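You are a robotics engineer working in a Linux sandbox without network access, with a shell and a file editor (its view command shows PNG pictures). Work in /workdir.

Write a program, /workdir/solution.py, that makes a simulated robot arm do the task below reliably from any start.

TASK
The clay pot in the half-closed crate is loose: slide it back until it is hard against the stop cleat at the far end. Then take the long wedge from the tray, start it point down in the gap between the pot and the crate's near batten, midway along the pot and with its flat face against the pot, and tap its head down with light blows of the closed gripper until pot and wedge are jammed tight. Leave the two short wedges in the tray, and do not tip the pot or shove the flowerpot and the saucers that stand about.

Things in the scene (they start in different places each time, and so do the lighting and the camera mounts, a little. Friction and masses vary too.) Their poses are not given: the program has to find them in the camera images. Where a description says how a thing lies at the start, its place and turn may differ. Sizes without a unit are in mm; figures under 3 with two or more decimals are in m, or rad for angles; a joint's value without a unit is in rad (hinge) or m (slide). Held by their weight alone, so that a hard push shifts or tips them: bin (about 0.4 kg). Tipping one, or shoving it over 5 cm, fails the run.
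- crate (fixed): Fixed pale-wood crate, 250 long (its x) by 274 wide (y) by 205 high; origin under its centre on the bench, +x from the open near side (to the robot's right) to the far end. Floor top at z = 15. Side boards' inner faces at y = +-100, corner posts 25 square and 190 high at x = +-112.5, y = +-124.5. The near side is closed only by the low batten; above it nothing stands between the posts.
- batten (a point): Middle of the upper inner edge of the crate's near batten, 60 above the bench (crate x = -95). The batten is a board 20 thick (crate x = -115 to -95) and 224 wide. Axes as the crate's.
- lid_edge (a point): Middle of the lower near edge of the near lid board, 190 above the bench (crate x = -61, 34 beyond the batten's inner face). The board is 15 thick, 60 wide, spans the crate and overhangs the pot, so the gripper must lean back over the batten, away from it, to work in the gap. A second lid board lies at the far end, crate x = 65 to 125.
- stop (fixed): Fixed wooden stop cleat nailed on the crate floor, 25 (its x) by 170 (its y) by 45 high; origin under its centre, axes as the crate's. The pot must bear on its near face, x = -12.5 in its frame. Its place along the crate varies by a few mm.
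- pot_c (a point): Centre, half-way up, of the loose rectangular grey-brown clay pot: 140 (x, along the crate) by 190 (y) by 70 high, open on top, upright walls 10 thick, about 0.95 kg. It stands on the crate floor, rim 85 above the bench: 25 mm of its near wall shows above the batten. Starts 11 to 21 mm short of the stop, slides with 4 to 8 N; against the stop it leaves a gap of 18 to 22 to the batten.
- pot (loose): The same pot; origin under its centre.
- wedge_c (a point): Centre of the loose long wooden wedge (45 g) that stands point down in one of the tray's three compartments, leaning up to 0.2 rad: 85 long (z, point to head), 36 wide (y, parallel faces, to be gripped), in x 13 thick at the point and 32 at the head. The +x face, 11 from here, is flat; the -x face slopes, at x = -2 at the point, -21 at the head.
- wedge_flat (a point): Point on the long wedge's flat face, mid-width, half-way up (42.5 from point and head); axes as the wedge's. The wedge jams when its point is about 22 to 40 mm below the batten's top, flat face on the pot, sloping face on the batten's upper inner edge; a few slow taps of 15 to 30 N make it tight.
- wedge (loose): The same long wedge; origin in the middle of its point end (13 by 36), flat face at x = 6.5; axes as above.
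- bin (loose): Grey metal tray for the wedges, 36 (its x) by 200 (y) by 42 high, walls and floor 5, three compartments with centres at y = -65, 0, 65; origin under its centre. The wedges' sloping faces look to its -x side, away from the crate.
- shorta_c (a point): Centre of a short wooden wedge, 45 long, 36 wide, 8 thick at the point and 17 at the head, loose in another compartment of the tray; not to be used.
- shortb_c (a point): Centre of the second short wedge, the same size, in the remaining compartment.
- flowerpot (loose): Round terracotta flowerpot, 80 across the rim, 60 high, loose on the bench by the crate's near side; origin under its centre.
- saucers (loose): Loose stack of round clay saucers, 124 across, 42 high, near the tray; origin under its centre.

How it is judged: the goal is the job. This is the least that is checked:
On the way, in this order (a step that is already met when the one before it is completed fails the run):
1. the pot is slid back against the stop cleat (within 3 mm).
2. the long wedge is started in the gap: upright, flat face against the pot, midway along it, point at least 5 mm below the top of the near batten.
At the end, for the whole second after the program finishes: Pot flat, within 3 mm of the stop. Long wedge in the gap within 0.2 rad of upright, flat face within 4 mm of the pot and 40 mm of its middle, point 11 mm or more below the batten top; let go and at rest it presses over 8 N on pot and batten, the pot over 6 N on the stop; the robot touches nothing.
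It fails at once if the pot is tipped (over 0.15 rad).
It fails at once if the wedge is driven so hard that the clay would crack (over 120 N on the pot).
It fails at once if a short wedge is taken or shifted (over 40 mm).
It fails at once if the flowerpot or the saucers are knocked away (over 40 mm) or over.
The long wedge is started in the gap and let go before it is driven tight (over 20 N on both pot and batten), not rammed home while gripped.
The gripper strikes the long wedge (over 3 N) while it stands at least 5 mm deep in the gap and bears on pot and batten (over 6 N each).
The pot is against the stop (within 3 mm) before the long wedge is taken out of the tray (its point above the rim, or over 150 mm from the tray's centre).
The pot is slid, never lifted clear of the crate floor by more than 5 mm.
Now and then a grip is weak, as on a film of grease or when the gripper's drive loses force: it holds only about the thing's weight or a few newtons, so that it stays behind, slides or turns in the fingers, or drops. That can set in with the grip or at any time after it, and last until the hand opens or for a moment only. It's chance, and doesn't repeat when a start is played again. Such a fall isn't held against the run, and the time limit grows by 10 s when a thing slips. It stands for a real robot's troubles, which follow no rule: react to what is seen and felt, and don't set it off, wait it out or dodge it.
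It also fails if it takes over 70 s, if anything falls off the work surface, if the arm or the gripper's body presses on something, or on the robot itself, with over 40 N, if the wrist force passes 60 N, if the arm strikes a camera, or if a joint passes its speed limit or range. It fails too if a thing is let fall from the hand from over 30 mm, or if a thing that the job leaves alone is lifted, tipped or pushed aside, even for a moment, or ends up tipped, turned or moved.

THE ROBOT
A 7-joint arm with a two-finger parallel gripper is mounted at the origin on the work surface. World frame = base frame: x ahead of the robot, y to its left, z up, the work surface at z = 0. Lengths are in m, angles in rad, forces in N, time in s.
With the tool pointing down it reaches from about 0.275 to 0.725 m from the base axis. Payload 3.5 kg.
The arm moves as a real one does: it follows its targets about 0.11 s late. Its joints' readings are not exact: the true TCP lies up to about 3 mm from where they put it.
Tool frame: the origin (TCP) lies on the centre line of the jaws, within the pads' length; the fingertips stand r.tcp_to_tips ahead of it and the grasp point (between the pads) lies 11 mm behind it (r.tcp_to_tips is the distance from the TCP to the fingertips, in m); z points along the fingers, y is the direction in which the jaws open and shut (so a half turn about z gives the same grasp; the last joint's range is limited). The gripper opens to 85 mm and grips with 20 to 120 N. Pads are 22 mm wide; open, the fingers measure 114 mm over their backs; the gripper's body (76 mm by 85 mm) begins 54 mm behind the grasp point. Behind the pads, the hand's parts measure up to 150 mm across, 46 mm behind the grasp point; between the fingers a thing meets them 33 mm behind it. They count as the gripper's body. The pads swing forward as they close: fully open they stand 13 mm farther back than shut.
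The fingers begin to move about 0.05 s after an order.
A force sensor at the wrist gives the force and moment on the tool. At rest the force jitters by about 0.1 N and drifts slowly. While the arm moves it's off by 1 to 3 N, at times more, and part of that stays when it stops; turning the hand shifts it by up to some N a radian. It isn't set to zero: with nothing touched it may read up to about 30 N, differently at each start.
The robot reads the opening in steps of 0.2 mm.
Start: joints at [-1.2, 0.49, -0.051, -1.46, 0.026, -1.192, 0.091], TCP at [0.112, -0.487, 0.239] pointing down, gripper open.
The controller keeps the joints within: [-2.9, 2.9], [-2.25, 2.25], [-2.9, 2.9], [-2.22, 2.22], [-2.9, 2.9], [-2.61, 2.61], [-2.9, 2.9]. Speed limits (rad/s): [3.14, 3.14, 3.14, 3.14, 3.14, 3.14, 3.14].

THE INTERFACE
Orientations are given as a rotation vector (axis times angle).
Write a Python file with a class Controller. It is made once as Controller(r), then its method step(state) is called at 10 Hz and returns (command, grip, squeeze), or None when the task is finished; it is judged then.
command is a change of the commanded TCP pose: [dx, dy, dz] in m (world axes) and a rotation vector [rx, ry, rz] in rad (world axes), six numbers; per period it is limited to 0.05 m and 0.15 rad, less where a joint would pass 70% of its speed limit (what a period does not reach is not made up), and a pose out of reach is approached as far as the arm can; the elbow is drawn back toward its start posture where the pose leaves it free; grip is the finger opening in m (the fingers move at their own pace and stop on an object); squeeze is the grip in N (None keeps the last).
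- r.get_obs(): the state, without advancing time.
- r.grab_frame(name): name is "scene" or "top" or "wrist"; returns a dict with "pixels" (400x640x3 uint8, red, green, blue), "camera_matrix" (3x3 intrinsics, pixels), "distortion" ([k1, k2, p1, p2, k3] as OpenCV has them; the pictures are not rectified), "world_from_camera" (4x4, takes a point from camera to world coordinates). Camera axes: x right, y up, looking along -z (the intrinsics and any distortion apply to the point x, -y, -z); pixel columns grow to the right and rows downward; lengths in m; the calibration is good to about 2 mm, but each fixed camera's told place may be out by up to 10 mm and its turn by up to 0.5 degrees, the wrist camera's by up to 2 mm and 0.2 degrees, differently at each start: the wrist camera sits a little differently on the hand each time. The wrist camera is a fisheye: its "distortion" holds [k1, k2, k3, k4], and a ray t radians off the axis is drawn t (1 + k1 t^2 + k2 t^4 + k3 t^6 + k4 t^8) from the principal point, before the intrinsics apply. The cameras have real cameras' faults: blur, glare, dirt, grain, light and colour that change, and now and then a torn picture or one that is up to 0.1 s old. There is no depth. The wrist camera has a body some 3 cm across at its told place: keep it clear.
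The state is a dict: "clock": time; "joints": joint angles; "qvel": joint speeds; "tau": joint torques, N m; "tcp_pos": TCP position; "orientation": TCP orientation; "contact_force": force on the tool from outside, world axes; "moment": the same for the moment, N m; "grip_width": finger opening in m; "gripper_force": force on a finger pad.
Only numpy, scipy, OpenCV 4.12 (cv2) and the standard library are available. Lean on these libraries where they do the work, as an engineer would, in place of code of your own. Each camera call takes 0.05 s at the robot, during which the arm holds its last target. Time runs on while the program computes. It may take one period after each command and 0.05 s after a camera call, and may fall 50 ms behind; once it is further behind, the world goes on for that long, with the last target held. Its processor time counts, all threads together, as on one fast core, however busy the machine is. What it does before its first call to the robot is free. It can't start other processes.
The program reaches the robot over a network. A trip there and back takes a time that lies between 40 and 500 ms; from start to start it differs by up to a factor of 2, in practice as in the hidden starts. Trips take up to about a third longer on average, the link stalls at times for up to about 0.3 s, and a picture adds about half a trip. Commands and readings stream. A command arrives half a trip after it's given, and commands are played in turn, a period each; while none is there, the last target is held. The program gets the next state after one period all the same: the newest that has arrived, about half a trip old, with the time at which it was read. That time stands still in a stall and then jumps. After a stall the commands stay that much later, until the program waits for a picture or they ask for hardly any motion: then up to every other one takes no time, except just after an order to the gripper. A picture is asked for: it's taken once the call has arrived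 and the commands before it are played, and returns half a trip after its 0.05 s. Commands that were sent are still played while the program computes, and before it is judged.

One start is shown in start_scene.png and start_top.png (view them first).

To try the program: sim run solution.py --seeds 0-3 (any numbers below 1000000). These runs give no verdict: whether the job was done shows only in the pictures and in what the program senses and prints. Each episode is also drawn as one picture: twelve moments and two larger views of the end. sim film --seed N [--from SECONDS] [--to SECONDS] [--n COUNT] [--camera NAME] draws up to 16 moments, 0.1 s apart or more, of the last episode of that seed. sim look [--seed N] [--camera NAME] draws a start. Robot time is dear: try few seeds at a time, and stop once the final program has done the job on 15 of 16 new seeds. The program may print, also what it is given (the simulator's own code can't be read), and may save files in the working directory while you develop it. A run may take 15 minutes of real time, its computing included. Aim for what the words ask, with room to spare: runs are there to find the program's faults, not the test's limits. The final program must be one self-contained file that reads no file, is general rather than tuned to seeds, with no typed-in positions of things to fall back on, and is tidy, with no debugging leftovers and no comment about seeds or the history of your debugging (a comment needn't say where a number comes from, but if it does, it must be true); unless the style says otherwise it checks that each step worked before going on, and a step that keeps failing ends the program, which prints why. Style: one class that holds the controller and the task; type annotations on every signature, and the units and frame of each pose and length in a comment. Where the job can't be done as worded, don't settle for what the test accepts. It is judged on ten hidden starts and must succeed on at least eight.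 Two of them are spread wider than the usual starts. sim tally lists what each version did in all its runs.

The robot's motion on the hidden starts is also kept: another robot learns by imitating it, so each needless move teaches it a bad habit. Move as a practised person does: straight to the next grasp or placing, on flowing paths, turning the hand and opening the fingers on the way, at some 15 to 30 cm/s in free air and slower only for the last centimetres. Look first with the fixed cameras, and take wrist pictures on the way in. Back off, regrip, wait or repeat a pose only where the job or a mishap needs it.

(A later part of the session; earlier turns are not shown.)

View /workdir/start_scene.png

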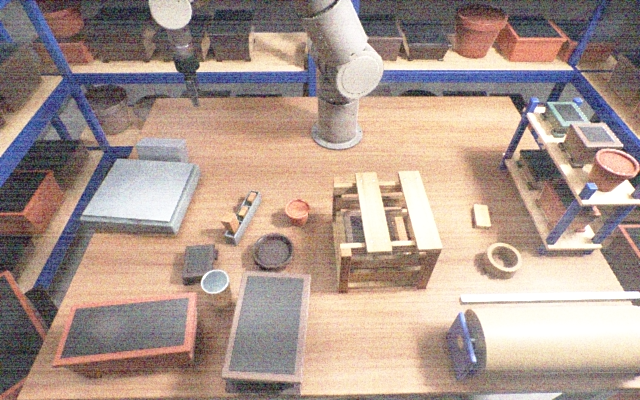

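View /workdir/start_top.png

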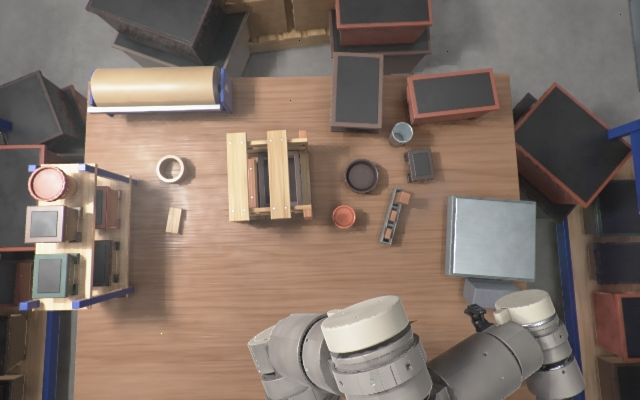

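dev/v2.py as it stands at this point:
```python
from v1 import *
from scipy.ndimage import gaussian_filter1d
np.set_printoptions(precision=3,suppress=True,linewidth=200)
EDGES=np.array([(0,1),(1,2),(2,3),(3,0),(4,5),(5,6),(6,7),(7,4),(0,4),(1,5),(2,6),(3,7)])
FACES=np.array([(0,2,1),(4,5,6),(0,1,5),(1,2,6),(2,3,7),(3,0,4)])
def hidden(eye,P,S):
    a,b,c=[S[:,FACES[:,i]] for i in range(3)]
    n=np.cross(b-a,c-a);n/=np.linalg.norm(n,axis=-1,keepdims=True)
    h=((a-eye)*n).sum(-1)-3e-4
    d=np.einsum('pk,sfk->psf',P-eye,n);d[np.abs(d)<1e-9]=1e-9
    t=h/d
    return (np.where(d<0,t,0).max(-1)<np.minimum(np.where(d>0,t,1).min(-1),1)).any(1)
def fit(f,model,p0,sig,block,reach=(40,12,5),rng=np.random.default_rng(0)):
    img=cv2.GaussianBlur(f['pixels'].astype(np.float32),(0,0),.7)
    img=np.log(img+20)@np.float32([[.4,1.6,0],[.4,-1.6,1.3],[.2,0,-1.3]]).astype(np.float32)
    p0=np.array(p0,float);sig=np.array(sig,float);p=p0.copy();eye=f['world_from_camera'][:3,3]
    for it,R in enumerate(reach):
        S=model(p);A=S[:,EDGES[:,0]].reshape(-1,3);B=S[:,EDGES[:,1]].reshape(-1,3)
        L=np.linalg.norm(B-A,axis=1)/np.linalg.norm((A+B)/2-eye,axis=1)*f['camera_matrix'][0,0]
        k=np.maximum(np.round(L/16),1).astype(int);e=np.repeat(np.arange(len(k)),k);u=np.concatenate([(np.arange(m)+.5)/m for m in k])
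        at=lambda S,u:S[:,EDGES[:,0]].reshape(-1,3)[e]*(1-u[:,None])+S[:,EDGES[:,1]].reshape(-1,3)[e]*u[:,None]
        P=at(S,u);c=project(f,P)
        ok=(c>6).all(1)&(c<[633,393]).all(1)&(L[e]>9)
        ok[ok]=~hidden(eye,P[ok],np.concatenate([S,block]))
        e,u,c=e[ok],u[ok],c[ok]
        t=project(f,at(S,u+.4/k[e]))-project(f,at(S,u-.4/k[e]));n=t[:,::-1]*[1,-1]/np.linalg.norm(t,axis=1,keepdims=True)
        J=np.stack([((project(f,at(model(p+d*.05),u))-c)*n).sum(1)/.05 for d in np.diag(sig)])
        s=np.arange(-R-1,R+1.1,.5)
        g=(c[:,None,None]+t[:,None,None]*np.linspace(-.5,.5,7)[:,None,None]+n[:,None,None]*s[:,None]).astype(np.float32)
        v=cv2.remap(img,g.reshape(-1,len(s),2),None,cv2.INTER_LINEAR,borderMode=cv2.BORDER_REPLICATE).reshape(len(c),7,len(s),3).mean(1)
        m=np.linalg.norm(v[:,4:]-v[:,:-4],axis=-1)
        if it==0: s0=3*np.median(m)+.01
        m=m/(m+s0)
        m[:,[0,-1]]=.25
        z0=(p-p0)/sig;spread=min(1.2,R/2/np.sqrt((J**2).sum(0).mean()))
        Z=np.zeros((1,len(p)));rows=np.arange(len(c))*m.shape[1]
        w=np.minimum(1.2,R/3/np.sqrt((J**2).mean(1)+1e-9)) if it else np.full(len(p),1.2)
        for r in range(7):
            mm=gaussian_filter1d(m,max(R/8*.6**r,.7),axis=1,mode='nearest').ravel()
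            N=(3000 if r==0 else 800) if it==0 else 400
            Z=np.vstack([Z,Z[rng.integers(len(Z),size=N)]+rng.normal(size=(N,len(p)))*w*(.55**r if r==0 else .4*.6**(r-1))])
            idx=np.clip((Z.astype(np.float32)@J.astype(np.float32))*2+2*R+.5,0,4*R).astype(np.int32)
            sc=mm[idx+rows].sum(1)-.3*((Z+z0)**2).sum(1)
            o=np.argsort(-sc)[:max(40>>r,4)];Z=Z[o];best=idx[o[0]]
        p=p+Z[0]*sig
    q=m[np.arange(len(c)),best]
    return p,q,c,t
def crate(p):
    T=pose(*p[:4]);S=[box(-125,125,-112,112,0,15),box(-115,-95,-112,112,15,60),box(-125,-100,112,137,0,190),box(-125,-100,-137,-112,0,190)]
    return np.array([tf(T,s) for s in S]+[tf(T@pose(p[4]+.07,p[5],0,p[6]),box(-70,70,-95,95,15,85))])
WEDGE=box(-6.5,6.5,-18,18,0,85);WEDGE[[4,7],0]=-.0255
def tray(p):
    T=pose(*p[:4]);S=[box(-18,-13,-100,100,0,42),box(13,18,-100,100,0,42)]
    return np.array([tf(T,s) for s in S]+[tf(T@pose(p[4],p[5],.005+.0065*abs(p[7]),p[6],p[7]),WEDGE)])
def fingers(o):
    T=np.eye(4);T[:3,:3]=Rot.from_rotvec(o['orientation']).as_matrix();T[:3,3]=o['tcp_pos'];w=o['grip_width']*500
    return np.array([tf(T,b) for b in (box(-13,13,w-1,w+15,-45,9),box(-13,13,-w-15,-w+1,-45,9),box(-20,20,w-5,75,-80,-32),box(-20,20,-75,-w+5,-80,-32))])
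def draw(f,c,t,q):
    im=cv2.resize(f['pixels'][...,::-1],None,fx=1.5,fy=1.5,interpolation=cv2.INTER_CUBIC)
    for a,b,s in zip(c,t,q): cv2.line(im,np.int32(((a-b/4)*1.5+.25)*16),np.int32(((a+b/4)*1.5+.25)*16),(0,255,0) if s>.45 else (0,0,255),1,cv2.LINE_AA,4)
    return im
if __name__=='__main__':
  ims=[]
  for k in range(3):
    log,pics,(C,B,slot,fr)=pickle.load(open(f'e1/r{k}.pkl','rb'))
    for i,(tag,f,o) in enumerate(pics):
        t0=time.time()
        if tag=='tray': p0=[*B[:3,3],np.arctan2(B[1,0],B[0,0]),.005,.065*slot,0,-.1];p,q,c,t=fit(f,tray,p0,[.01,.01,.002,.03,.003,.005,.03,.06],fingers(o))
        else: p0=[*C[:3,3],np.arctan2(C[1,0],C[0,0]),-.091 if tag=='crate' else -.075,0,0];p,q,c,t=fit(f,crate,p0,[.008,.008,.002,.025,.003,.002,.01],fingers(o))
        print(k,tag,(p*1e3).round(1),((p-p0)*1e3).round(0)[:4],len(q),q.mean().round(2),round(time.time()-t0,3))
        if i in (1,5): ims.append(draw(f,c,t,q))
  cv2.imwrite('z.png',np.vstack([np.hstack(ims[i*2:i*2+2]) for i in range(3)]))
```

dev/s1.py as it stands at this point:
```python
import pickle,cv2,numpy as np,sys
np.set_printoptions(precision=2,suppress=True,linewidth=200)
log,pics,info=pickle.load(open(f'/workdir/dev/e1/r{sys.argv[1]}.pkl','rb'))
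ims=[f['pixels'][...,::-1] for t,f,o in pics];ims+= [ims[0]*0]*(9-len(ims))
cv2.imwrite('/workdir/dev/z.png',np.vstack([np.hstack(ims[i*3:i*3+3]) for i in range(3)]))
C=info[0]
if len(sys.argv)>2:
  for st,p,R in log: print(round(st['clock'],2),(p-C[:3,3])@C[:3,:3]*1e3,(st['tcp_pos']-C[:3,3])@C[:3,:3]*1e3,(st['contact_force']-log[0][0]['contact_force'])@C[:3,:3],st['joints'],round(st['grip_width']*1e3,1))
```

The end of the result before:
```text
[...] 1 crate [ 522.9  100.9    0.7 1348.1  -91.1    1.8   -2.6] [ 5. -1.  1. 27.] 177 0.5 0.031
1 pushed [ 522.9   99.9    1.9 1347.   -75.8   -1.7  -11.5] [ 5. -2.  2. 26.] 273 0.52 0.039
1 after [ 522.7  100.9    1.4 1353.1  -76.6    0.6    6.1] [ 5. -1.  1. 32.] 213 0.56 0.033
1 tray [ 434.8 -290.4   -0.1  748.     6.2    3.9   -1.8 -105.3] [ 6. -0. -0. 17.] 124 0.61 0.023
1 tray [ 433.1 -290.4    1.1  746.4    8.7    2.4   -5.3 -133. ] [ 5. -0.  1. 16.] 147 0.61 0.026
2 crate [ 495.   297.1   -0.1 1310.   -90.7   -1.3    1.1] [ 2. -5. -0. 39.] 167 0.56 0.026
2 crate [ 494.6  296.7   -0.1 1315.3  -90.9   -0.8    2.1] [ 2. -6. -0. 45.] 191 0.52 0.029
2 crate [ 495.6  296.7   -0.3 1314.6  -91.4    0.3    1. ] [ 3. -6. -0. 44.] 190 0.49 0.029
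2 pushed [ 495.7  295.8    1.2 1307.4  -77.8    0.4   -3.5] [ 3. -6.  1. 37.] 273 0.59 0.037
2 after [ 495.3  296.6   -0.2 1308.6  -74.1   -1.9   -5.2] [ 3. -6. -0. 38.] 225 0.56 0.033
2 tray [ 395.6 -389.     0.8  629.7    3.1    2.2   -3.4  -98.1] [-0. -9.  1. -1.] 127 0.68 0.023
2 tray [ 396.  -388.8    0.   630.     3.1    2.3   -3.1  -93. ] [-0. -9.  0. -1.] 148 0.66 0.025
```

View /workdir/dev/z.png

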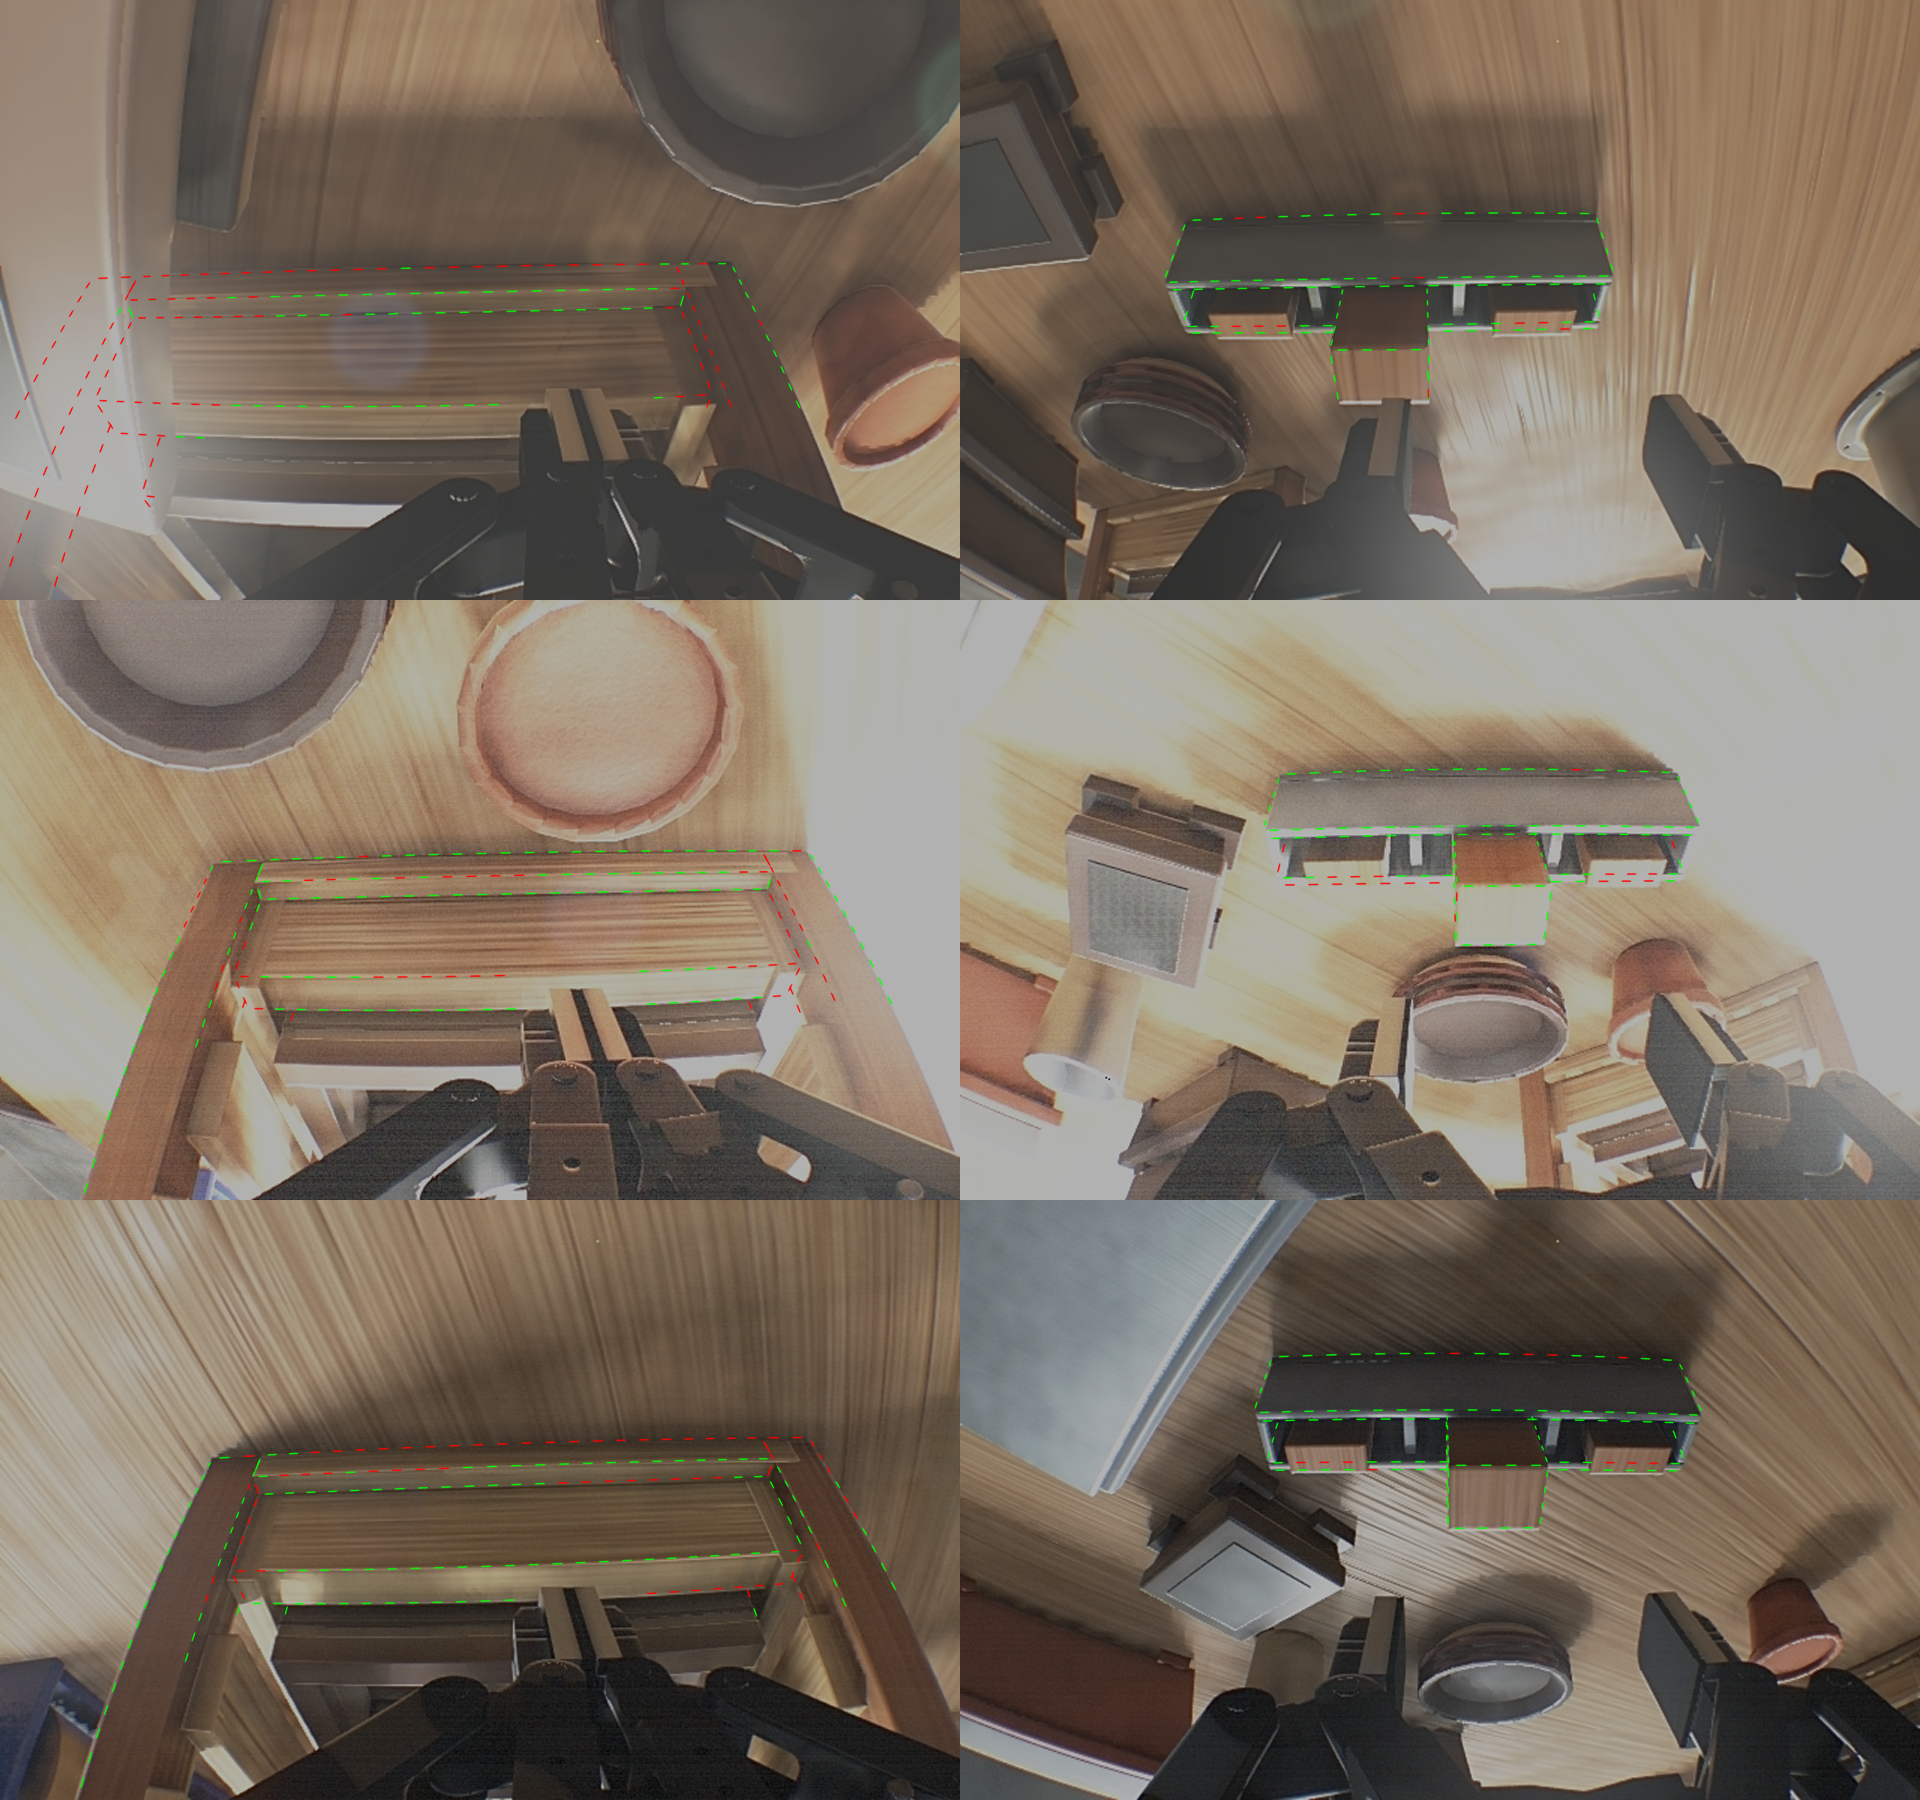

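```bash
cd /workdir; cat > solution.py <<'E'
"""Slide the clay pot against its stop, start the long wedge in the gap and tap it tight."""
from typing import Any, Callable, Generator, Optional, Sequence

import cv2
import numpy as np
from scipy.ndimage import gaussian_filter1d
from scipy.spatial.transform import Rotation

Array = np.ndarray
Frame = dict[str, Any]                  # a picture with its calibration, from grab_frame
Steps = Generator[Array, None, Any]     # yields one motion command per period


class Controller:
    """The controller and the task.

    Lengths are in m, angles in rad, forces in N and times in s unless a comment says otherwise.
    A pose is a 4x4 matrix; a solid is an 8x3 array of corners (lower four, then upper four).
    The hand's lean is its tilt back from the vertical, toward -x of the crate, tray or wedge.
    """

    PERIOD = 0.1                        # s
    FAST, NEAR = 0.28, 0.10             # m/s in free air and close to things
    TURN_RADIUS = 0.3                   # m of travel that one rad of turning counts for

    SHOULDER = np.array([0.0, 0.0, 0.345])      # m, world
    HAND_LENGTH = 0.353                 # m from the wrist's centre to the TCP
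    EASY_REACH = 0.725                  # m from shoulder to wrist with the elbow still well bent
    PAD_HALF_WIDTH = 0.011              # m, along tool x

    BATTEN_X, BATTEN_TOP = -0.095, 0.060        # m, crate frame: the batten's upper inner edge
    GAP = 0.020                         # m, mean gap between the batten and the seated pot
    PUSH_Z = 0.076                      # m, crate frame: height at which the pot is pushed
    SLOT_PITCH = 0.065                  # m between compartments, along tray y
    WEDGE_LENGTH, WEDGE_WIDTH = 0.085, 0.036    # m, along wedge z and y
    FLAT_X = 0.0065                     # m, wedge frame: the flat face
    TAPER = 19 / 85                     # growth of the wedge's thickness per length
    GRIP_TCP = np.array([-0.0085, 0.0, 0.068])  # m, wedge frame: the TCP when the head is gripped

    PUSH_LEAN, GRIP_LEAN, TAP_LEAN = 0.30, 0.36, 0.44   # rad
    OPEN = 0.062                        # m between the pads on the way to the wedge
    SQUEEZE = 60.0                      # N
    TAP_FORCE = 26.0                    # N
    TRIES = 3

    # Corner indices of a solid's edges, and of three corners of each face (anticlockwise from outside).
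    EDGES = np.array([(0, 1), (1, 2), (2, 3), (3, 0), (4, 5), (5, 6), (6, 7), (7, 4),
                      (0, 4), (1, 5), (2, 6), (3, 7)])
    FACES = np.array([(0, 2, 1), (4, 5, 6), (0, 1, 5), (1, 2, 6), (2, 3, 7), (3, 0, 4)])

    def __init__(self, r: Any) -> None:
        cv2.setNumThreads(1)
        self.robot = r
        self.rng = np.random.default_rng(0)
        self.state: dict[str, Any] = {}
        self.target = np.eye(4)         # commanded TCP pose, world
        self.grip = 0.0                 # commanded opening, m
        self.crate = np.eye(4)          # crate pose, world
        self.tray = np.eye(4)           # tray pose, world
        self.slot = 0                   # the long wedge's compartment: -1, 0 or 1 along tray y
        self.wall = self.BATTEN_X + self.GAP    # m, crate x of the seated pot's near wall
        self.wedge = np.eye(4)          # long wedge's pose when last seen at rest, world
        self.held = np.eye(4)           # long wedge's pose in the tool frame while gripped
        self.script = self.task()

    def step(self, state: dict[str, Any]) -> Optional[tuple[Array, float, float]]:
        self.state = state
        try:
            command = next(self.script)
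        except StopIteration:
            return None
        except RuntimeError as why:
            print(f"Stopped: {why}.")
            return None
        return command, self.grip, self.SQUEEZE

    # ---------------------------------------------------------------- the task

    def task(self) -> Steps:
        self.target = self.tool()
        self.survey()
        yield from self.seat_pot()
        yield from self.take_wedge()
        yield from self.start_wedge()
        yield from self.tap_wedge()
        print("Done: the pot is against the stop and the wedge is tight.")

    def survey(self) -> None:
        """Find the crate, the tray and the long wedge's compartment with the fixed cameras."""
        for _ in range(self.TRIES):
            frames = [self.robot.grab_frame(name) for name in ("top", "scene")]
            self.crate, crate_score = self.find_crate(frames)
            self.tray, self.slot, tray_score = self.find_tray(frames)
            if crate_score > 0.45 and tray_score > 0.55:
                return
        raise RuntimeError("the fixed cameras do not show the crate and the tray")

    def seat_pot(self) -> Steps:
        """Push the pot's near wall with the closed fingertips until the stop is felt."""
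        def pusher(x: float) -> Array:
            """TCP pose, world, with the fingertips' leading edge at crate x."""
            return self.fingertip_at([x, 0, self.PUSH_Z], self.PUSH_LEAN, leading=True)

        # The TCP in the crate frame, m, from where the wrist camera sees the whole near side.
        above = self.at_crate([-0.140, 0, 0.150], self.PUSH_LEAN)
        yield from self.glide([(above, self.FAST)])
        yield from self.see_crate()
        rest = self.state["contact_force"]
        ahead = self.crate[:3, 0]
        yield from self.glide([(pusher(self.BATTEN_X - 0.012), 0.15),
                               (pusher(self.BATTEN_X + self.GAP - 0.003), 0.04)], smooth=0.3)
        felt = yield from self.creep(pusher(self.BATTEN_X + self.GAP + 0.014), 0.012,
                                     lambda: (rest - self.state["contact_force"]) @ ahead > 12)
        yield from self.hold(1)
        edge = self.tool() @ [-self.PAD_HALF_WIDTH, 0, self.robot.tcp_to_tips, 1]
        self.wall = float(np.linalg.solve(self.crate, edge)[0])
        if not felt or abs(self.wall - self.BATTEN_X - self.GAP) > 0.006:
            raise RuntimeError("the pot does not come to rest against the stop")

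    def take_wedge(self) -> Steps:
        """Leave the crate, look at the long wedge on the way in and grip its head."""
        above = self.easy(self.tray @ self.hand([-0.038, self.slot * self.SLOT_PITCH, 0.138], 0.44))
        clear = self.at_crate([-0.135, 0, 0.150], self.PUSH_LEAN)
        back = self.at_crate([-0.105, 0, 0.088], self.PUSH_LEAN)
        yield from self.glide([(back, self.NEAR), (clear, 0.2), (above, self.FAST)], grip=(2, self.OPEN))
        yield from self.see_tray()
        self.held = np.linalg.inv(self.hand(self.GRIP_TCP, self.GRIP_LEAN))
        grasp = self.wedge @ np.linalg.inv(self.held)
        yield from self.glide([(grasp @ self.pose([0, 0, -0.035]), 0.15), (grasp, 0.08)], smooth=0.4)
        yield from self.fingers(0.0)
        if not self.holding():
            raise RuntimeError("the wedge was missed")

    def start_wedge(self) -> Steps:
        """Carry the wedge to the crate, lower it along the pot's wall and let go."""
        def carrying(back: float, z: float) -> Array:
            """TCP pose, world, with the wedge upright, `back` short of the pot, its point at crate z."""
            return self.crate @ self.pose([self.wall - self.FLAT_X - back, 0, z]) @ np.linalg.inv(self.held)

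        lift = self.wedge @ self.pose([0, 0, 0.060]) @ np.linalg.inv(self.held)
        high = self.wedge @ self.pose([0, 0, 0.095]) @ np.linalg.inv(self.held)
        yield from self.glide([(lift, 0.15), (self.easy(high), 0.2), (self.easy(carrying(0.035, 0.095)), self.FAST)])
        if not self.holding():
            raise RuntimeError("the wedge was lost")
        yield from self.see_held()
        rest = self.state["contact_force"]
        depth = np.clip((self.wall - self.BATTEN_X - 2 * self.FLAT_X) / self.TAPER - 0.004, 0.018, 0.032)
        yield from self.glide([(carrying(0.003, 0.074), self.NEAR), (carrying(0.001, 0.062), 0.05)], smooth=0.3)
        yield from self.creep(carrying(0.001, self.BATTEN_TOP - depth), 0.03,
                              lambda: (self.state["contact_force"] - rest)[2] > 5)
        yield from self.hold(2)
        self.wedge = self.tool() @ self.held
        yield from self.fingers(0.054)

    def tap_wedge(self) -> Steps:
        """Tap the head with the closed fingertips until a full blow no longer sinks it."""
        def head() -> Array:
            """The spot to strike, m, crate frame."""
            return np.linalg.solve(self.crate, self.wedge @ [self.FLAT_X - 0.014, 0, self.WEDGE_LENGTH, 1])[:3]

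        def hammer(z: float) -> Array:
            """TCP pose, world, with the fingertips' lower edge over the head at crate z."""
            return self.fingertip_at([*head()[:2], z], self.TAP_LEAN, leading=False)

        yield from self.glide([(hammer(head()[2] + 0.010), self.NEAR)], smooth=0.3)
        yield from self.see_started()
        yield from self.fingers(0.0)
        rest = self.state["contact_force"]
        level, stiffness, firm = head()[2], 3000.0, 0       # m crate z; N/m; full blows so far
        aim = level - 15.0 / stiffness
        for _ in range(10):
            force, lowest = 0.0, np.inf
            for command in self.stroke(hammer(aim), hammer(level + 0.008)):
                yield command
                force = max(force, (self.state["contact_force"] - rest)[2])
                lowest = min(lowest, self.state["tcp_pos"][2] - hammer(0)[2, 3])
            self.note("tap", force, lowest * 1e3, aim * 1e3)
            sunk, level = level - lowest, lowest
            if force > 8:
                stiffness = float(np.clip(force / max(lowest - aim, 1e-4), 2000, 8000))
            firm += force > 0.8 * self.TAP_FORCE
            if firm >= 3 and sunk < 0.0004:
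                break
            aim = level - self.TAP_FORCE / stiffness
        else:
            raise RuntimeError("the wedge does not tighten")
        yield from self.glide([(self.at_crate([-0.125, 0, 0.165], self.TAP_LEAN), 0.15)])
        yield from self.see_started()

    def note(self, *what: Any) -> None:
        pass

    # ---------------------------------------------------------------- motion

    def command(self, goal: Array) -> Array:
        """The command that takes the TCP's target to the world pose `goal`."""
        turn = Rotation.from_matrix(goal[:3, :3] @ self.target[:3, :3].T).as_rotvec()
        change = np.r_[goal[:3, 3] - self.target[:3, 3], turn]
        self.target = goal
        return change

    def hold(self, periods: int) -> Steps:
        for _ in range(periods):
            yield np.zeros(6)

    def glide(self, legs: Sequence[tuple[Array, float]], smooth: float = 0.5,
              grip: Optional[tuple[int, float]] = None) -> Steps:
        """Flow through (world TCP pose, speed in m/s) legs, blending them over `smooth` s.

        `grip` is (leg, opening in m): the fingers get their order as that leg begins.
        """
        start = self.target
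        knots = np.array([self.offset(start, pose) for pose in [start] + [pose for pose, _ in legs]])
        change = np.diff(knots, axis=0)
        lengths = np.maximum(np.linalg.norm(change[:, :3], axis=1),
                             np.linalg.norm(change[:, 3:], axis=1) * self.TURN_RADIUS)
        times = np.r_[0, np.cumsum(lengths / [speed for _, speed in legs] + 1e-6)]
        lags = np.linspace(0, smooth, 25)
        weights = np.hanning(27)[1:-1]
        for t in np.arange(1, np.ceil((times[-1] + 0.9 * smooth) / self.PERIOD)) * self.PERIOD:
            if grip and t - smooth / 2 >= times[grip[0]]:
                self.grip = grip[1]
            blend = [np.average(np.interp(t - lags, times, axis), weights=weights) for axis in knots.T]
            yield self.command(self.moved(start, np.array(blend)))
        yield self.command(legs[-1][0])

    def creep(self, goal: Array, speed: float, felt: Callable[[], bool]) -> Steps:
        """Go straight toward a world TCP pose at `speed` m/s; stop and return True once `felt`."""
        start = self.target
        change = self.offset(start, goal)
        periods = int(np.ceil(np.linalg.norm(change[:3]) / speed / self.PERIOD))
        for i in range(1, periods + 1):
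            if felt():
                return True
            yield self.command(self.moved(start, change * i / periods))
        return felt()

    def stroke(self, bottom: Array, top: Array) -> Steps:
        """One blow: down to the world TCP pose `bottom` and up to `top`."""
        yield from self.glide([(bottom, 0.05)], smooth=0.15)
        yield from self.hold(1)
        yield from self.glide([(top, 0.08)], smooth=0.15)
        yield from self.hold(1)

    def fingers(self, opening: float) -> Steps:
        """Order an opening, m, and wait until the fingers reach it or stop on something."""
        self.grip = opening
        for _ in range(15):
            yield np.zeros(6)
            width = self.state["grip_width"]
            if abs(width - opening) < 0.008 or (opening < width and self.state["gripper_force"] > 5):
                return

    def holding(self) -> bool:
        return abs(self.state["grip_width"] - self.WEDGE_WIDTH) < 0.004

    # ---------------------------------------------------------------- poses

    @staticmethod
    def pose(place: Sequence[float], yaw: float = 0.0, pitch: float = 0.0, roll: float = 0.0) -> Array:
        """Pose at `place`, m, turned about z, the new y and the new x."""
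        pose = np.eye(4)
        pose[:3, :3] = Rotation.from_euler("ZYX", [yaw, pitch, roll]).as_matrix()
        pose[:3, 3] = place
        return pose

    @staticmethod
    def apply(pose: Array, points: Array) -> Array:
        return points @ pose[:3, :3].T + pose[:3, 3]

    @staticmethod
    def offset(start: Array, goal: Array) -> Array:
        """Shift (m) and rotation vector from one pose to another, in their parent's axes."""
        return np.r_[goal[:3, 3] - start[:3, 3], Rotation.from_matrix(goal[:3, :3] @ start[:3, :3].T).as_rotvec()]

    @staticmethod
    def moved(start: Array, offset: Array) -> Array:
        """The pose that lies `offset` from `start`."""
        pose = start.copy()
        pose[:3, :3] = Rotation.from_rotvec(offset[3:]).as_matrix() @ start[:3, :3]
        pose[:3, 3] += offset[:3]
        return pose

    def tool(self) -> Array:
        """The TCP's measured pose, world."""
        return self.moved(np.eye(4), np.r_[self.state["tcp_pos"], self.state["orientation"]])

    def hand(self, place: Sequence[float], lean: float) -> Array:
        """TCP pose in a thing's frame: at `place`, m, jaws along its y, camera on its -x side."""
        return self.pose(place, pitch=np.pi - lean)

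    def stretch(self, tcp: Array) -> float:
        """Distance, m, from the shoulder to the wrist for a world TCP pose."""
        return float(np.linalg.norm(tcp[:3, 3] - self.HAND_LENGTH * tcp[:3, 2] - self.SHOULDER))

    def easy(self, tcp: Array, most: float = 0.2) -> Array:
        """A world TCP pose, tilted sideways by up to `most` if that keeps the elbow from straightening."""
        for tilt in np.linspace(0, most, 11):
            best = min((tcp @ self.pose([0, 0, 0], roll=side * tilt) for side in (-1, 1)), key=self.stretch)
            if self.stretch(best) < self.EASY_REACH:
                break
        return best

    def at_crate(self, place: Sequence[float], lean: float) -> Array:
        """TCP pose, world, at `place` (m, crate frame)."""
        return self.easy(self.crate @ self.hand(place, lean))

    def fingertip_at(self, place: Sequence[float], lean: float, leading: bool) -> Array:
        """TCP pose, world, with the closed fingertips' leading or lower edge at `place` (m, crate frame)."""
        tcp = self.at_crate([self.BATTEN_X, 0, 0.12], lean)
        edge = [-self.PAD_HALF_WIDTH if leading else self.PAD_HALF_WIDTH, 0, self.robot.tcp_to_tips]
        tcp[:3, 3] = self.apply(self.crate, np.array(place)) - tcp[:3, :3] @ edge
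        return tcp

    # ---------------------------------------------------------------- shapes

    @staticmethod
    def box(x0: float, x1: float, y0: float, y1: float, z0: float, z1: float) -> Array:
        """A solid, m, from its bounds in mm."""
        return np.array([[x, y, z] for z in (z0, z1) for x, y in ((x0, y0), (x1, y0), (x1, y1), (x0, y1))]) / 1000

    def wedge_solid(self, pose: Array) -> Array:
        solid = self.box(-6.5, 6.5, -18, 18, 0, 85)
        solid[[4, 7], 0] -= self.TAPER * self.WEDGE_LENGTH
        return self.apply(pose, solid[None])

    def crate_solids(self, pose: Array, wall: float) -> Array:
        """Floor, batten, near posts and the pot, whose near wall is at crate x = `wall`."""
        return self.apply(pose, np.array([
            self.box(-125, 125, -112, 112, 0, 15), self.box(-115, -95, -112, 112, 15, 60),
            self.box(-125, -100, 112, 137, 0, 190), self.box(-125, -100, -137, -112, 0, 190),
            self.box(0, 140, -95, 95, 15, 85) + [wall, 0, 0]]))

    def tray_solids(self, pose: Array) -> Array:
        """The tray's two long walls."""
        return self.apply(pose, np.array([self.box(-18, -13, -100, 100, 0, 42), self.box(13, 18, -100, 100, 0, 42)]))

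    def finger_solids(self) -> Array:
        """The fingers and their links, world."""
        w = self.state["grip_width"] * 500      # mm from the tool's centre line to a pad
        return self.apply(self.tool(), np.array([
            self.box(-12, 12, w, w + 14, -46, 8), self.box(-12, 12, -w - 14, -w, -46, 8),
            self.box(-19, 19, w - 3, 65, -80, -46), self.box(-19, 19, -65, 3 - w, -80, -46)]))

    # ---------------------------------------------------------------- fixed cameras

    @staticmethod
    def project(frame: Frame, points: Array) -> Array:
        """Pixels (column, row) of world points, m."""
        camera, lens, intrinsics = frame["world_from_camera"], frame["distortion"], frame["camera_matrix"]
        rays = ((points - camera[:3, 3]) @ camera[:3, :3] * [1, -1, -1]).reshape(-1, 3)
        x, y = (rays[:, :2] / np.maximum(rays[:, 2:], 1e-3)).T
        r2 = x * x + y * y + 1e-12
        if len(lens) == 4:
            angle = np.arctan(np.sqrt(r2))
            scale = angle * np.polyval([*lens[::-1], 1], angle ** 2) / np.sqrt(r2)
            u, v = x * scale, y * scale
        else:
            k1, k2, p1, p2, k3 = lens
            scale = np.polyval([k3, k2, k1, 1], np.minimum(r2, 1.5))
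            u = x * scale + 2 * p1 * x * y + p2 * (r2 + 2 * x * x)
            v = y * scale + 2 * p2 * x * y + p1 * (r2 + 2 * y * y)
        return (np.c_[u, v] * np.diag(intrinsics)[:2] + intrinsics[:2, 2]).reshape(*points.shape[:-1], 2)

    def plan_view(self, frame: Frame, image: Array, centre: Array, half: float, z: float, cell: float) -> Array:
        """`image` mapped on the world plane at height z: a square of `cell` m pixels, columns along x."""
        ticks = np.arange(-half, half + cell / 2, cell)
        x, y = np.meshgrid(centre[0] + ticks, centre[1] + ticks)
        pixels = self.project(frame, np.dstack([x, y, np.full_like(x, z)])).astype(np.float32)
        return cv2.remap(image, pixels, None, cv2.INTER_LINEAR, borderMode=cv2.BORDER_REPLICATE)

    @staticmethod
    def joint_peak(maps: Sequence[Array], slack: int) -> tuple[float, Array]:
        """Best mean score of the cameras' score maps, each shifted by up to `slack` cells, and its cell."""
        total = sum(cv2.dilate(scores, np.ones((2 * slack + 1,) * 2, np.uint8)) for scores in maps)
        _, best, _, cell = cv2.minMaxLoc(total)
        low, high = np.maximum(np.array(cell) - slack, 0), np.array(cell) + slack + 1
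        cells = [low + cv2.minMaxLoc(scores[low[1]:high[1], low[0]:high[0]])[3] for scores in maps]
        return best / len(maps), np.mean(cells, axis=0)

    def find_crate(self, frames: Sequence[Frame]) -> tuple[Array, float]:
        """World pose and score of the best match to the outlines of the two pale lid boards."""
        centre, half, cell = np.array([0.5, 0.1]), 0.46, 0.004      # m, world: the bench ahead of the robot
        boards = ((-0.061, -0.001, 0.1245), (0.065, 0.125, 0.137))  # m, crate frame: x from, x to, half length
        views = [self.plan_view(f, cv2.GaussianBlur(f["pixels"] @ np.float32([0, 1, 0.5]), (0, 0), 0.8),
                                centre, half, 0.205, cell) for f in frames]
        size = len(views[0])
        middle = (size - 1) / 2
        matches = []
        for yaw in np.pi / 2 + np.arange(-0.8, 0.81, 0.05):
            turn = cv2.getRotationMatrix2D((middle, middle), -np.degrees(yaw), 1)
            maps = []
            for view in views:
                turned = cv2.warpAffine(view, turn, (size, size), flags=cv2.INTER_LINEAR | cv2.WARP_INVERSE_MAP,
                                        borderMode=cv2.BORDER_REPLICATE)
                gx, gy = cv2.Sobel(turned, cv2.CV_32F, 1, 0), cv2.Sobel(turned, cv2.CV_32F, 0, 1)
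                norm = cv2.magnitude(gx, gy)
                norm += 2 * np.median(norm[size // 4:-size // 4:4, size // 4:-size // 4:4]) + 1e-3
                scores, outline = np.zeros_like(norm), 0
                for x0, x1, y in boards:
                    wide, long = int((x1 - x0) / cell) | 1, int(2 * y / cell) | 1
                    sides = cv2.boxFilter(gx / norm, -1, (1, long), normalize=False)
                    ends = cv2.boxFilter(gy / norm, -1, (wide, 1), normalize=False)
                    i0, i1, j = round(x0 / cell), round(x1 / cell), round(y / cell)
                    scores += np.roll(sides, -i0, 1) - np.roll(sides, -i1, 1)
                    scores += np.roll(np.roll(ends, j, 0) - np.roll(ends, -j, 0), -(i0 + i1) // 2, 1)
                    outline += 2 * (wide + long)
                maps.append(scores / outline)
            score, peak = self.joint_peak(maps, 3)
            matches.append((self.pose([*(centre + (turn @ [*peak, 1] - middle) * cell), 0], yaw), score))
        return max(matches, key=lambda match: match[1])

    def find_tray(self, frames: Sequence[Frame]) -> tuple[Array, int, float]:
        """World pose of the tray, the long wedge's compartment and the match's score."""
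        greys = []
        for frame in frames:
            red, _, blue = cv2.split(cv2.GaussianBlur(frame["pixels"].astype(np.float32), (0, 0), 0.8))
            greys.append((blue - red) / (blue + red + 30))
        centre, half = np.array([0.48, -0.22]), 0.42        # m, world: the bench ahead and to the right
        tray, _, _ = self.match_tray(frames, greys, centre, half, 0.005, np.pi / 2 + np.arange(-1.5, 1.51, 0.1), [None])
        yaws = np.arctan2(tray[1, 0], tray[0, 0]) + np.array([-0.04, 0, 0.04])
        return self.match_tray(frames, greys, tray[:2, 3], 0.15, 0.003, yaws, [-1, 0, 1])

    def match_tray(self, frames: Sequence[Frame], greys: Sequence[Array], centre: Array, half: float, cell: float,
                   yaws: Array, slots: Sequence[Optional[int]]) -> tuple[Array, Optional[int], float]:
        """Correlate the tray's grey silhouette with plan views about `centre` (m, world), at rim height."""
        rim, size = 0.042, int(0.25 / cell) | 1
        broad = cv2.getStructuringElement(cv2.MORPH_ELLIPSE, (int(0.07 / cell) | 1,) * 2)
        views = [cv2.morphologyEx(self.plan_view(f, grey, centre, half, rim, cell), cv2.MORPH_TOPHAT, broad)
                 for f, grey in zip(frames, greys)]
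        matches = []
        for yaw, slot in ((yaw, slot) for yaw in yaws for slot in slots):
            parts = [self.box(-18, 18, -100, 100, 0, 42)] + [self.box(-11, 6, y - 18, y + 18, 42, 50) for y in (-65, 0, 65)]
            if slot is not None:
                parts.append(self.box(-13, 8, -18, 18, 42, 90) + [0, slot * self.SLOT_PITCH, 0])
                parts[-1][4:, 0] -= [0.016, 0.005, 0.005, 0.016]
            parts = self.apply(self.pose([*centre, 0], yaw), np.array(parts))
            maps = []
            for frame, view in zip(frames, views):
                eye = frame["world_from_camera"][:3, 3]
                flat = eye[:2] + (parts - eye)[..., :2] * (rim - eye[2]) / (parts - eye)[..., 2:]
                drawing = np.zeros((size, size), np.uint8)
                for i, corners in enumerate(np.int32(((flat - centre) / cell + size // 2) * 16)):
                    cv2.fillConvexPoly(drawing, cv2.convexHull(corners), 0 if i else 255, cv2.LINE_AA, 4)
                model = cv2.GaussianBlur(drawing.astype(np.float32), (0, 0), 0.8)
                mask = cv2.dilate(np.float32(model > 128), np.ones((int(0.036 / cell) | 1,) * 2))
                model = (model - np.average(model, weights=mask)) * mask
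                spread = (cv2.matchTemplate(view * view, mask, cv2.TM_CCORR)
                          - cv2.matchTemplate(view, mask, cv2.TM_CCORR) ** 2 / mask.sum())
                maps.append(cv2.matchTemplate(view, model / np.linalg.norm(model), cv2.TM_CCORR)
                            / np.sqrt(np.maximum(spread, 0) + 1e-5 * mask.sum()))
            score, peak = self.joint_peak(maps, round(0.011 / cell))
            matches.append((self.pose([*(centre + (peak - (len(maps[0]) - 1) / 2) * cell), 0], yaw), slot, score))
        return max(matches, key=lambda match: match[2])

    # ---------------------------------------------------------------- wrist camera

    def snap(self) -> Steps:
        """Take a wrist picture as the hand comes to rest, and match the target to where it stands."""
        yield from self.hold(1)
        for _ in range(5):
            frame = self.robot.grab_frame("wrist")
            self.state = self.robot.get_obs()
            if np.abs(self.state["qvel"]).max() < 0.05:
                break
        self.note("resync", self.offset(self.target, self.tool()) * 1e3, np.abs(self.state["qvel"]).max())
        self.target = self.tool()
        return frame

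    def see_crate(self) -> Steps:
        """Refine the crate's pose."""
        def solids(p: Array) -> Array:
            return self.crate_solids(self.crate @ self.pose(p[:3], p[3]), self.BATTEN_X + 0.004 + p[4])

        for _ in range(self.TRIES):
            frame = yield from self.snap()
            p, seen = self.fit(frame, solids, [0.008, 0.008, 0.002, 0.025, 0.004])
            if seen.mean() > 0.3:
                self.crate = self.crate @ self.pose(p[:3], p[3])
                return
        raise RuntimeError("the wrist camera does not show the crate")

    def see_tray(self) -> Steps:
        """Refine the tray's pose and find the long wedge's pose in it."""
        def poses(p: Array) -> tuple[Array, Array]:
            tray = self.tray @ self.pose(p[:3], p[3])
            return tray, tray @ self.pose([0.004 + p[4], self.slot * self.SLOT_PITCH + p[5], 0.006], p[6], p[7] - 0.1)

        def solids(p: Array) -> Array:
            tray, wedge = poses(p)
            return np.r_[self.tray_solids(tray), self.wedge_solid(wedge)]

        for _ in range(self.TRIES):
            frame = yield from self.snap()
            p, seen = self.fit(frame, solids, [0.01, 0.01, 0.002, 0.03, 0.002, 0.005, 0.03, 0.05])
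            if seen.min() > 0.35:
                self.tray, self.wedge = poses(p)
                return
        raise RuntimeError("the wrist camera does not show the wedge in the tray")

    def see_held(self) -> Steps:
        """Measure how the wedge sits in the fingers."""
        frame = yield from self.snap()
        tool = self.tool()

        def held(p: Array) -> Array:
            return self.held @ self.pose(self.GRIP_TCP + [p[0], 0, p[1]], pitch=p[2]) @ self.pose(-self.GRIP_TCP)

        p, seen = self.fit(frame, lambda p: self.wedge_solid(tool @ held(p) @ self.pose([0, p[3], 0])), [0.002, 0.002, 0.04, 0.001])
        self.held = held(p)

    def see_started(self) -> Steps:
        """Find the wedge standing in the gap."""
        frame = yield from self.snap()

        def solids(p: Array) -> Array:
            crate = self.crate @ self.pose(p[:3])
            return np.r_[self.crate_solids(crate, self.wall), self.wedge_solid(wedge(p))]

        def wedge(p: Array) -> Array:
            return self.crate @ self.pose(p[:3] + [self.wall - self.FLAT_X + p[3], p[4], 0.03 + p[5]], *p[6:])

        p, seen = self.fit(frame, solids, [0.001, 0.001, 0.001, 0.001, 0.004, 0.006, 0.02, 0.02, 0.03])
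        self.wedge = wedge(p)

    def hidden(self, eye: Array, points: Array, solids: Array) -> Array:
        """Which of the points a solid hides from `eye` (all in m, world)."""
        a, b, c = (solids[:, self.FACES[:, i]] for i in range(3))
        normals = np.cross(b - a, c - a)
        normals /= np.linalg.norm(normals, axis=-1, keepdims=True)
        slope = np.einsum("pk,sfk->psf", points - eye, normals) + 1e-12
        crossing = (((a - eye) * normals).sum(-1) - 3e-4) / slope
        enter, leave = np.where(slope < 0, crossing, 0).max(-1), np.where(slope > 0, crossing, 1).min(-1)
        return (enter < np.minimum(leave, 1)).any(1)

    def fit(self, frame: Frame, solids: Callable[[Array], Array], sigma: Sequence[float]) -> tuple[Array, Array]:
        """Fit the edges of the world `solids(p)` to a wrist picture; p is about 0, give or take `sigma`.

        Returns p and, for each solid, how clearly its visible edges show (0 to 1).
        """
        opponent = np.float32([[0.4, 1.6, 0], [0.4, -1.6, 1.3], [0.2, 0, -1.3]])
        image = np.log(cv2.GaussianBlur(frame["pixels"].astype(np.float32), (0, 0), 0.7) + 20) @ opponent
        eye, sigma = frame["world_from_camera"][:3, 3], np.array(sigma)
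        fingers = self.finger_solids()
        z, grain = np.zeros(len(sigma)), None       # z is p in units of sigma
        for reach in (40, 12, 5):                   # pixels searched on each side of an edge
            # Cut the edges into pieces of about 16 pixels and keep the visible ones.
            shapes = solids(z * sigma)
            ends = shapes[:, self.EDGES].reshape(-1, 2, 3)
            span = (np.linalg.norm(ends[:, 1] - ends[:, 0], axis=1) / np.linalg.norm(ends.mean(1) - eye, axis=1)
                    * frame["camera_matrix"][0, 0])
            count = np.round(span / 16).astype(int)
            edge = np.repeat(np.arange(len(count)), count)
            share = np.concatenate([(np.arange(n) + 0.5) / max(n, 1) for n in count])

            def points(shapes: Array, slide: float = 0.0) -> Array:
                first, last = shapes[:, self.EDGES].reshape(-1, 2, 3)[edge].transpose(1, 0, 2)
                return first + (last - first) * (share + slide / count[edge])[:, None]

            middle = self.project(frame, points(shapes))
            keep = (middle > 6).all(1) & (middle < np.array(image.shape[1::-1]) - 7).all(1)
            keep &= ~self.hidden(eye, points(shapes), np.r_[shapes, fingers])
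            edge, share, middle = edge[keep], share[keep], middle[keep]
            if len(edge) < 4:
                return z * sigma, np.zeros(len(shapes))
            along = self.project(frame, points(shapes, 0.4)) - self.project(frame, points(shapes, -0.4))
            across = along[:, ::-1] * [1, -1] / np.linalg.norm(along, axis=1, keepdims=True)
            jacobian = np.float32([((self.project(frame, points(solids((z + d) * sigma))) - middle) * across).sum(1)
                                   for d in 0.05 * np.eye(len(z))]) / 0.05

            # Colour contrast across each piece, in half-pixel steps.
            steps = np.arange(-reach - 1, reach + 1.1, 0.5)
            grid = (middle[:, None, None] + along[:, None, None] * np.linspace(-0.5, 0.5, 7)[:, None, None]
                    + across[:, None, None] * steps[:, None]).astype(np.float32)
            colour = cv2.remap(image, grid.reshape(-1, len(steps), 2), None, cv2.INTER_LINEAR,
                               borderMode=cv2.BORDER_REPLICATE).reshape(len(edge), 7, len(steps), 3).mean(1)
            contrast = np.linalg.norm(colour[:, 4:] - colour[:, :-4], axis=-1)
            grain = grain or 3 * np.median(contrast) + 0.01
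            contrast /= contrast + grain
            contrast[:, [0, -1]] = 0.25

            # Random search that narrows round by round.
            rows = np.arange(len(edge)) * contrast.shape[1]
            width = np.minimum(1.2, reach / (1.5 if reach > 20 else 3) / np.sqrt((jacobian ** 2).mean(1) + 1e-9))
            tries = np.zeros((1, len(z)))
            for i in range(7):
                blurred = gaussian_filter1d(contrast, max(reach / 8 * 0.6 ** i, 0.7), axis=1, mode="nearest")
                n = (800 if i else 3000) if reach > 20 else 400
                tries = np.r_[tries, tries[self.rng.integers(len(tries), size=n)]
                              + self.rng.normal(size=(n, len(z))) * width * (0.4 * 0.6 ** (i - 1) if i else 1)]
                cells = rows + np.int32(np.clip(2 * (np.float32(tries) @ jacobian + reach) + 0.5, 0, 4 * reach))
                order = np.argsort(0.3 * ((z + tries) ** 2).sum(1) - blurred.ravel()[cells].sum(1))
                tries = tries[order[:max(40 >> i, 4)]]
            z = z + tries[0]
        owner = edge // len(self.EDGES)
        seen = (np.bincount(owner, contrast.ravel()[cells[order[0]]], len(shapes))
                / np.maximum(np.bincount(owner, minlength=len(shapes)), 1))
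        return z * sigma, seen
E
cat > dev/wrap.py <<'E'

import pickle as _pk, os as _os, time as _time
_Base=Controller
np.set_printoptions(precision=2,suppress=True,linewidth=200)
class Controller(_Base):
    def __init__(s,r):
        super().__init__(r); s.log=[]; s.fits=[]; s.frames=[]
    def note(s,*a):
        print(f"{s.state['clock']:.1f}",*[np.round(x,2) if not isinstance(x,str) else x for x in a])
    def step(s,st):
        out=super().step(st)
        s.log.append((st,s.target.copy(),s.grip))
        if out is None:
            _pk.dump(dict(log=s.log,fits=s.fits,crate=s.crate,tray=s.tray,wall=s.wall,frames=s.frames),open('/workdir/dev/runs/%s.pkl'%s.tag,'wb'))
        return out
    def find_crate(s,fr):
        o=super().find_crate(fr); s.frames.append(fr)
        s.tag='%d_%d'%(o[0][0,3]*1000,o[0][1,3]*1000); return o
    def survey(s):
        super().survey(); print('tag',s.tag,'crate yaw %.2f'%(np.arctan2(s.crate[1,0],s.crate[0,0])-np.pi/2),'tray',s.tray[:2,3],'%.2f'%(np.arctan2(s.tray[1,0],s.tray[0,0])-np.pi/2),s.slot)
    def seat_pot(s):
        yield from super().seat_pot(); s.note('gap',(s.wall+.095)*1e3)
    def fit(s,f,solids,sig,*a,**k):
        import sys
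        p,seen=super().fit(f,solids,sig,*a,**k); n=sys._getframe(1).f_code.co_name
        s.note(n,p*1e3,seen)
        s.fits.append(dict(name=n,f=f,S=solids(p),S0=solids(p*0),fing=s.finger_solids(),state=s.state,crate=s.crate,tray=s.tray,held=s.held,wall=s.wall,wedge=s.wedge,slot=s.slot))
        return p,seen
E
mkdir -p dev/runs; cat > dev/go.sh <<'E'
#!/bin/bash
cd /workdir; cat solution.py dev/wrap.py $2 > dev/w.py; sim run dev/w.py --seeds $1
E
chmod +x dev/go.sh
cat > dev/show.py <<'E'
import sys,pickle,cv2,numpy as np
sys.path.insert(0,'/workdir');from solution import Controller
np.set_printoptions(precision=1,suppress=True,linewidth=200)
c=Controller(None)
def draw(f,S,fing,name=''):
    im=np.ascontiguousarray(f['pixels'][...,::-1]);E=S[:,c.EDGES].reshape(-1,2,3)
    P=np.concatenate([a+(b-a)*np.linspace(0,1,int(np.linalg.norm(b-a)/.003)+2)[:,None] for a,b in E])
    P=P[~c.hidden(f['world_from_camera'][:3,3],P,np.r_[S,fing])]
    for u in c.project(f,P): cv2.circle(im,np.int32(np.clip(u,-99,999)*16),10,(0,255,0),-1,cv2.LINE_AA,4)
    cv2.putText(im,name,(5,18),0,.6,(0,255,255),2);return im
def sheet(ims,n=3):
    ims=ims+[ims[0]*0]*(-len(ims)%n);cv2.imwrite('/workdir/dev/z.png',np.vstack([np.hstack(ims[i:i+n]) for i in range(0,len(ims),n)]))
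if __name__=='__main__':
  if sys.argv[1]=='log':
    d=pickle.load(open(f'/workdir/dev/runs/{sys.argv[2]}.pkl','rb'));C=d['crate'];f0=None
    for st,T,g in d['log']:
        if float(sys.argv[3])<=st['clock']<=float(sys.argv[4]):
            if f0 is None:f0=st['contact_force']
            print('%.2f'%st['clock'],(T[:3,3]-C[:3,3])@C[:3,:3]*1e3,(st['tcp_pos']-C[:3,3])@C[:3,:3]*1e3,(st['contact_force']-f0)@C[:3,:3],'%.0f %.1f %.0f'%(g*1e3,st['grip_width']*1e3,st['gripper_force']),'q4 %.2f'%st['joints'][3])
  else:
    ims=[]
    for t in sys.argv[2:]:
        d=pickle.load(open(f'/workdir/dev/runs/{t}.pkl','rb'))
        ims+=[draw(x['f'],x['S'],x['fing'],t+x['name']) for x in d['fits'] if sys.argv[1]=='all' or x['name'] in sys.argv[1]]
    sheet(ims)
E
dev/go.sh 0-0
```

```text
seed 0: ran (22.52 s, 0.23 s of it while the program computed)
  peaks (forces smoothed over 0.04 s; joint_speed as a share of its limit): {'wrist_N': 42.44, 'joint_speed': 0.22}
  printed:
    tag 518_101 crate yaw -0.25 tray [ 0.43 -0.29] -0.84 0
    3.3 resync [-0.9  -3.62  2.58 -6.72  3.24 -1.26] 0.01
    3.3 see_crate [ 0.1  -3.61  0.89 26.26 -1.78] [0.48 0.59 0.47 0.54 0.66]
    5.6 gap 20.69
    8.0 resync [ 2.06  1.14  0.52  0.34 -2.8   1.73] 0.04
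    8.0 see_tray [ 3.87 -4.62  0.03 14.   -0.09  3.8   3.52  7.98] [0.68 0.36 0.7 ]
    12.0 resync [-1.76 -2.12 -0.7  -3.62  2.03 -2.28] 0.03
    12.0 see_held [  1.83   3.09 -48.97  -0.34] [0.7]
    15.7 resync [ 0.76  1.83  0.25  2.9  -1.49  1.52] 0.01
    15.7 see_started [ -0.35  -0.75   0.39  -0.26  -0.39  -1.02  14.79  -1.3  -11.08] [0.43 0.6  0.46 0.47 0.57 0.62]
    17.2 tap 18.32 110.27 109.36
    18.2 tap 35.76 109.16 107.02
    19.1 tap 40.08 108.71 105.91
    20.0 tap 42.3 108.47 105.46
    21.2 resync [-0.53 -0.13 -0.6  -0.52  1.54 -0.33] 0.0
    21.2 see_started [-0.17 -0.46  0.62  0.79  0.35 -4.61  0.28  1.33 13.37] [0.51 0.64 0.5  0.5  0.65 0.65]
    Done: the pot is against the stop and the wedge is tight.
seed 0 drawn, picture: /workdir/pics/film_20_0.png
1 run
```

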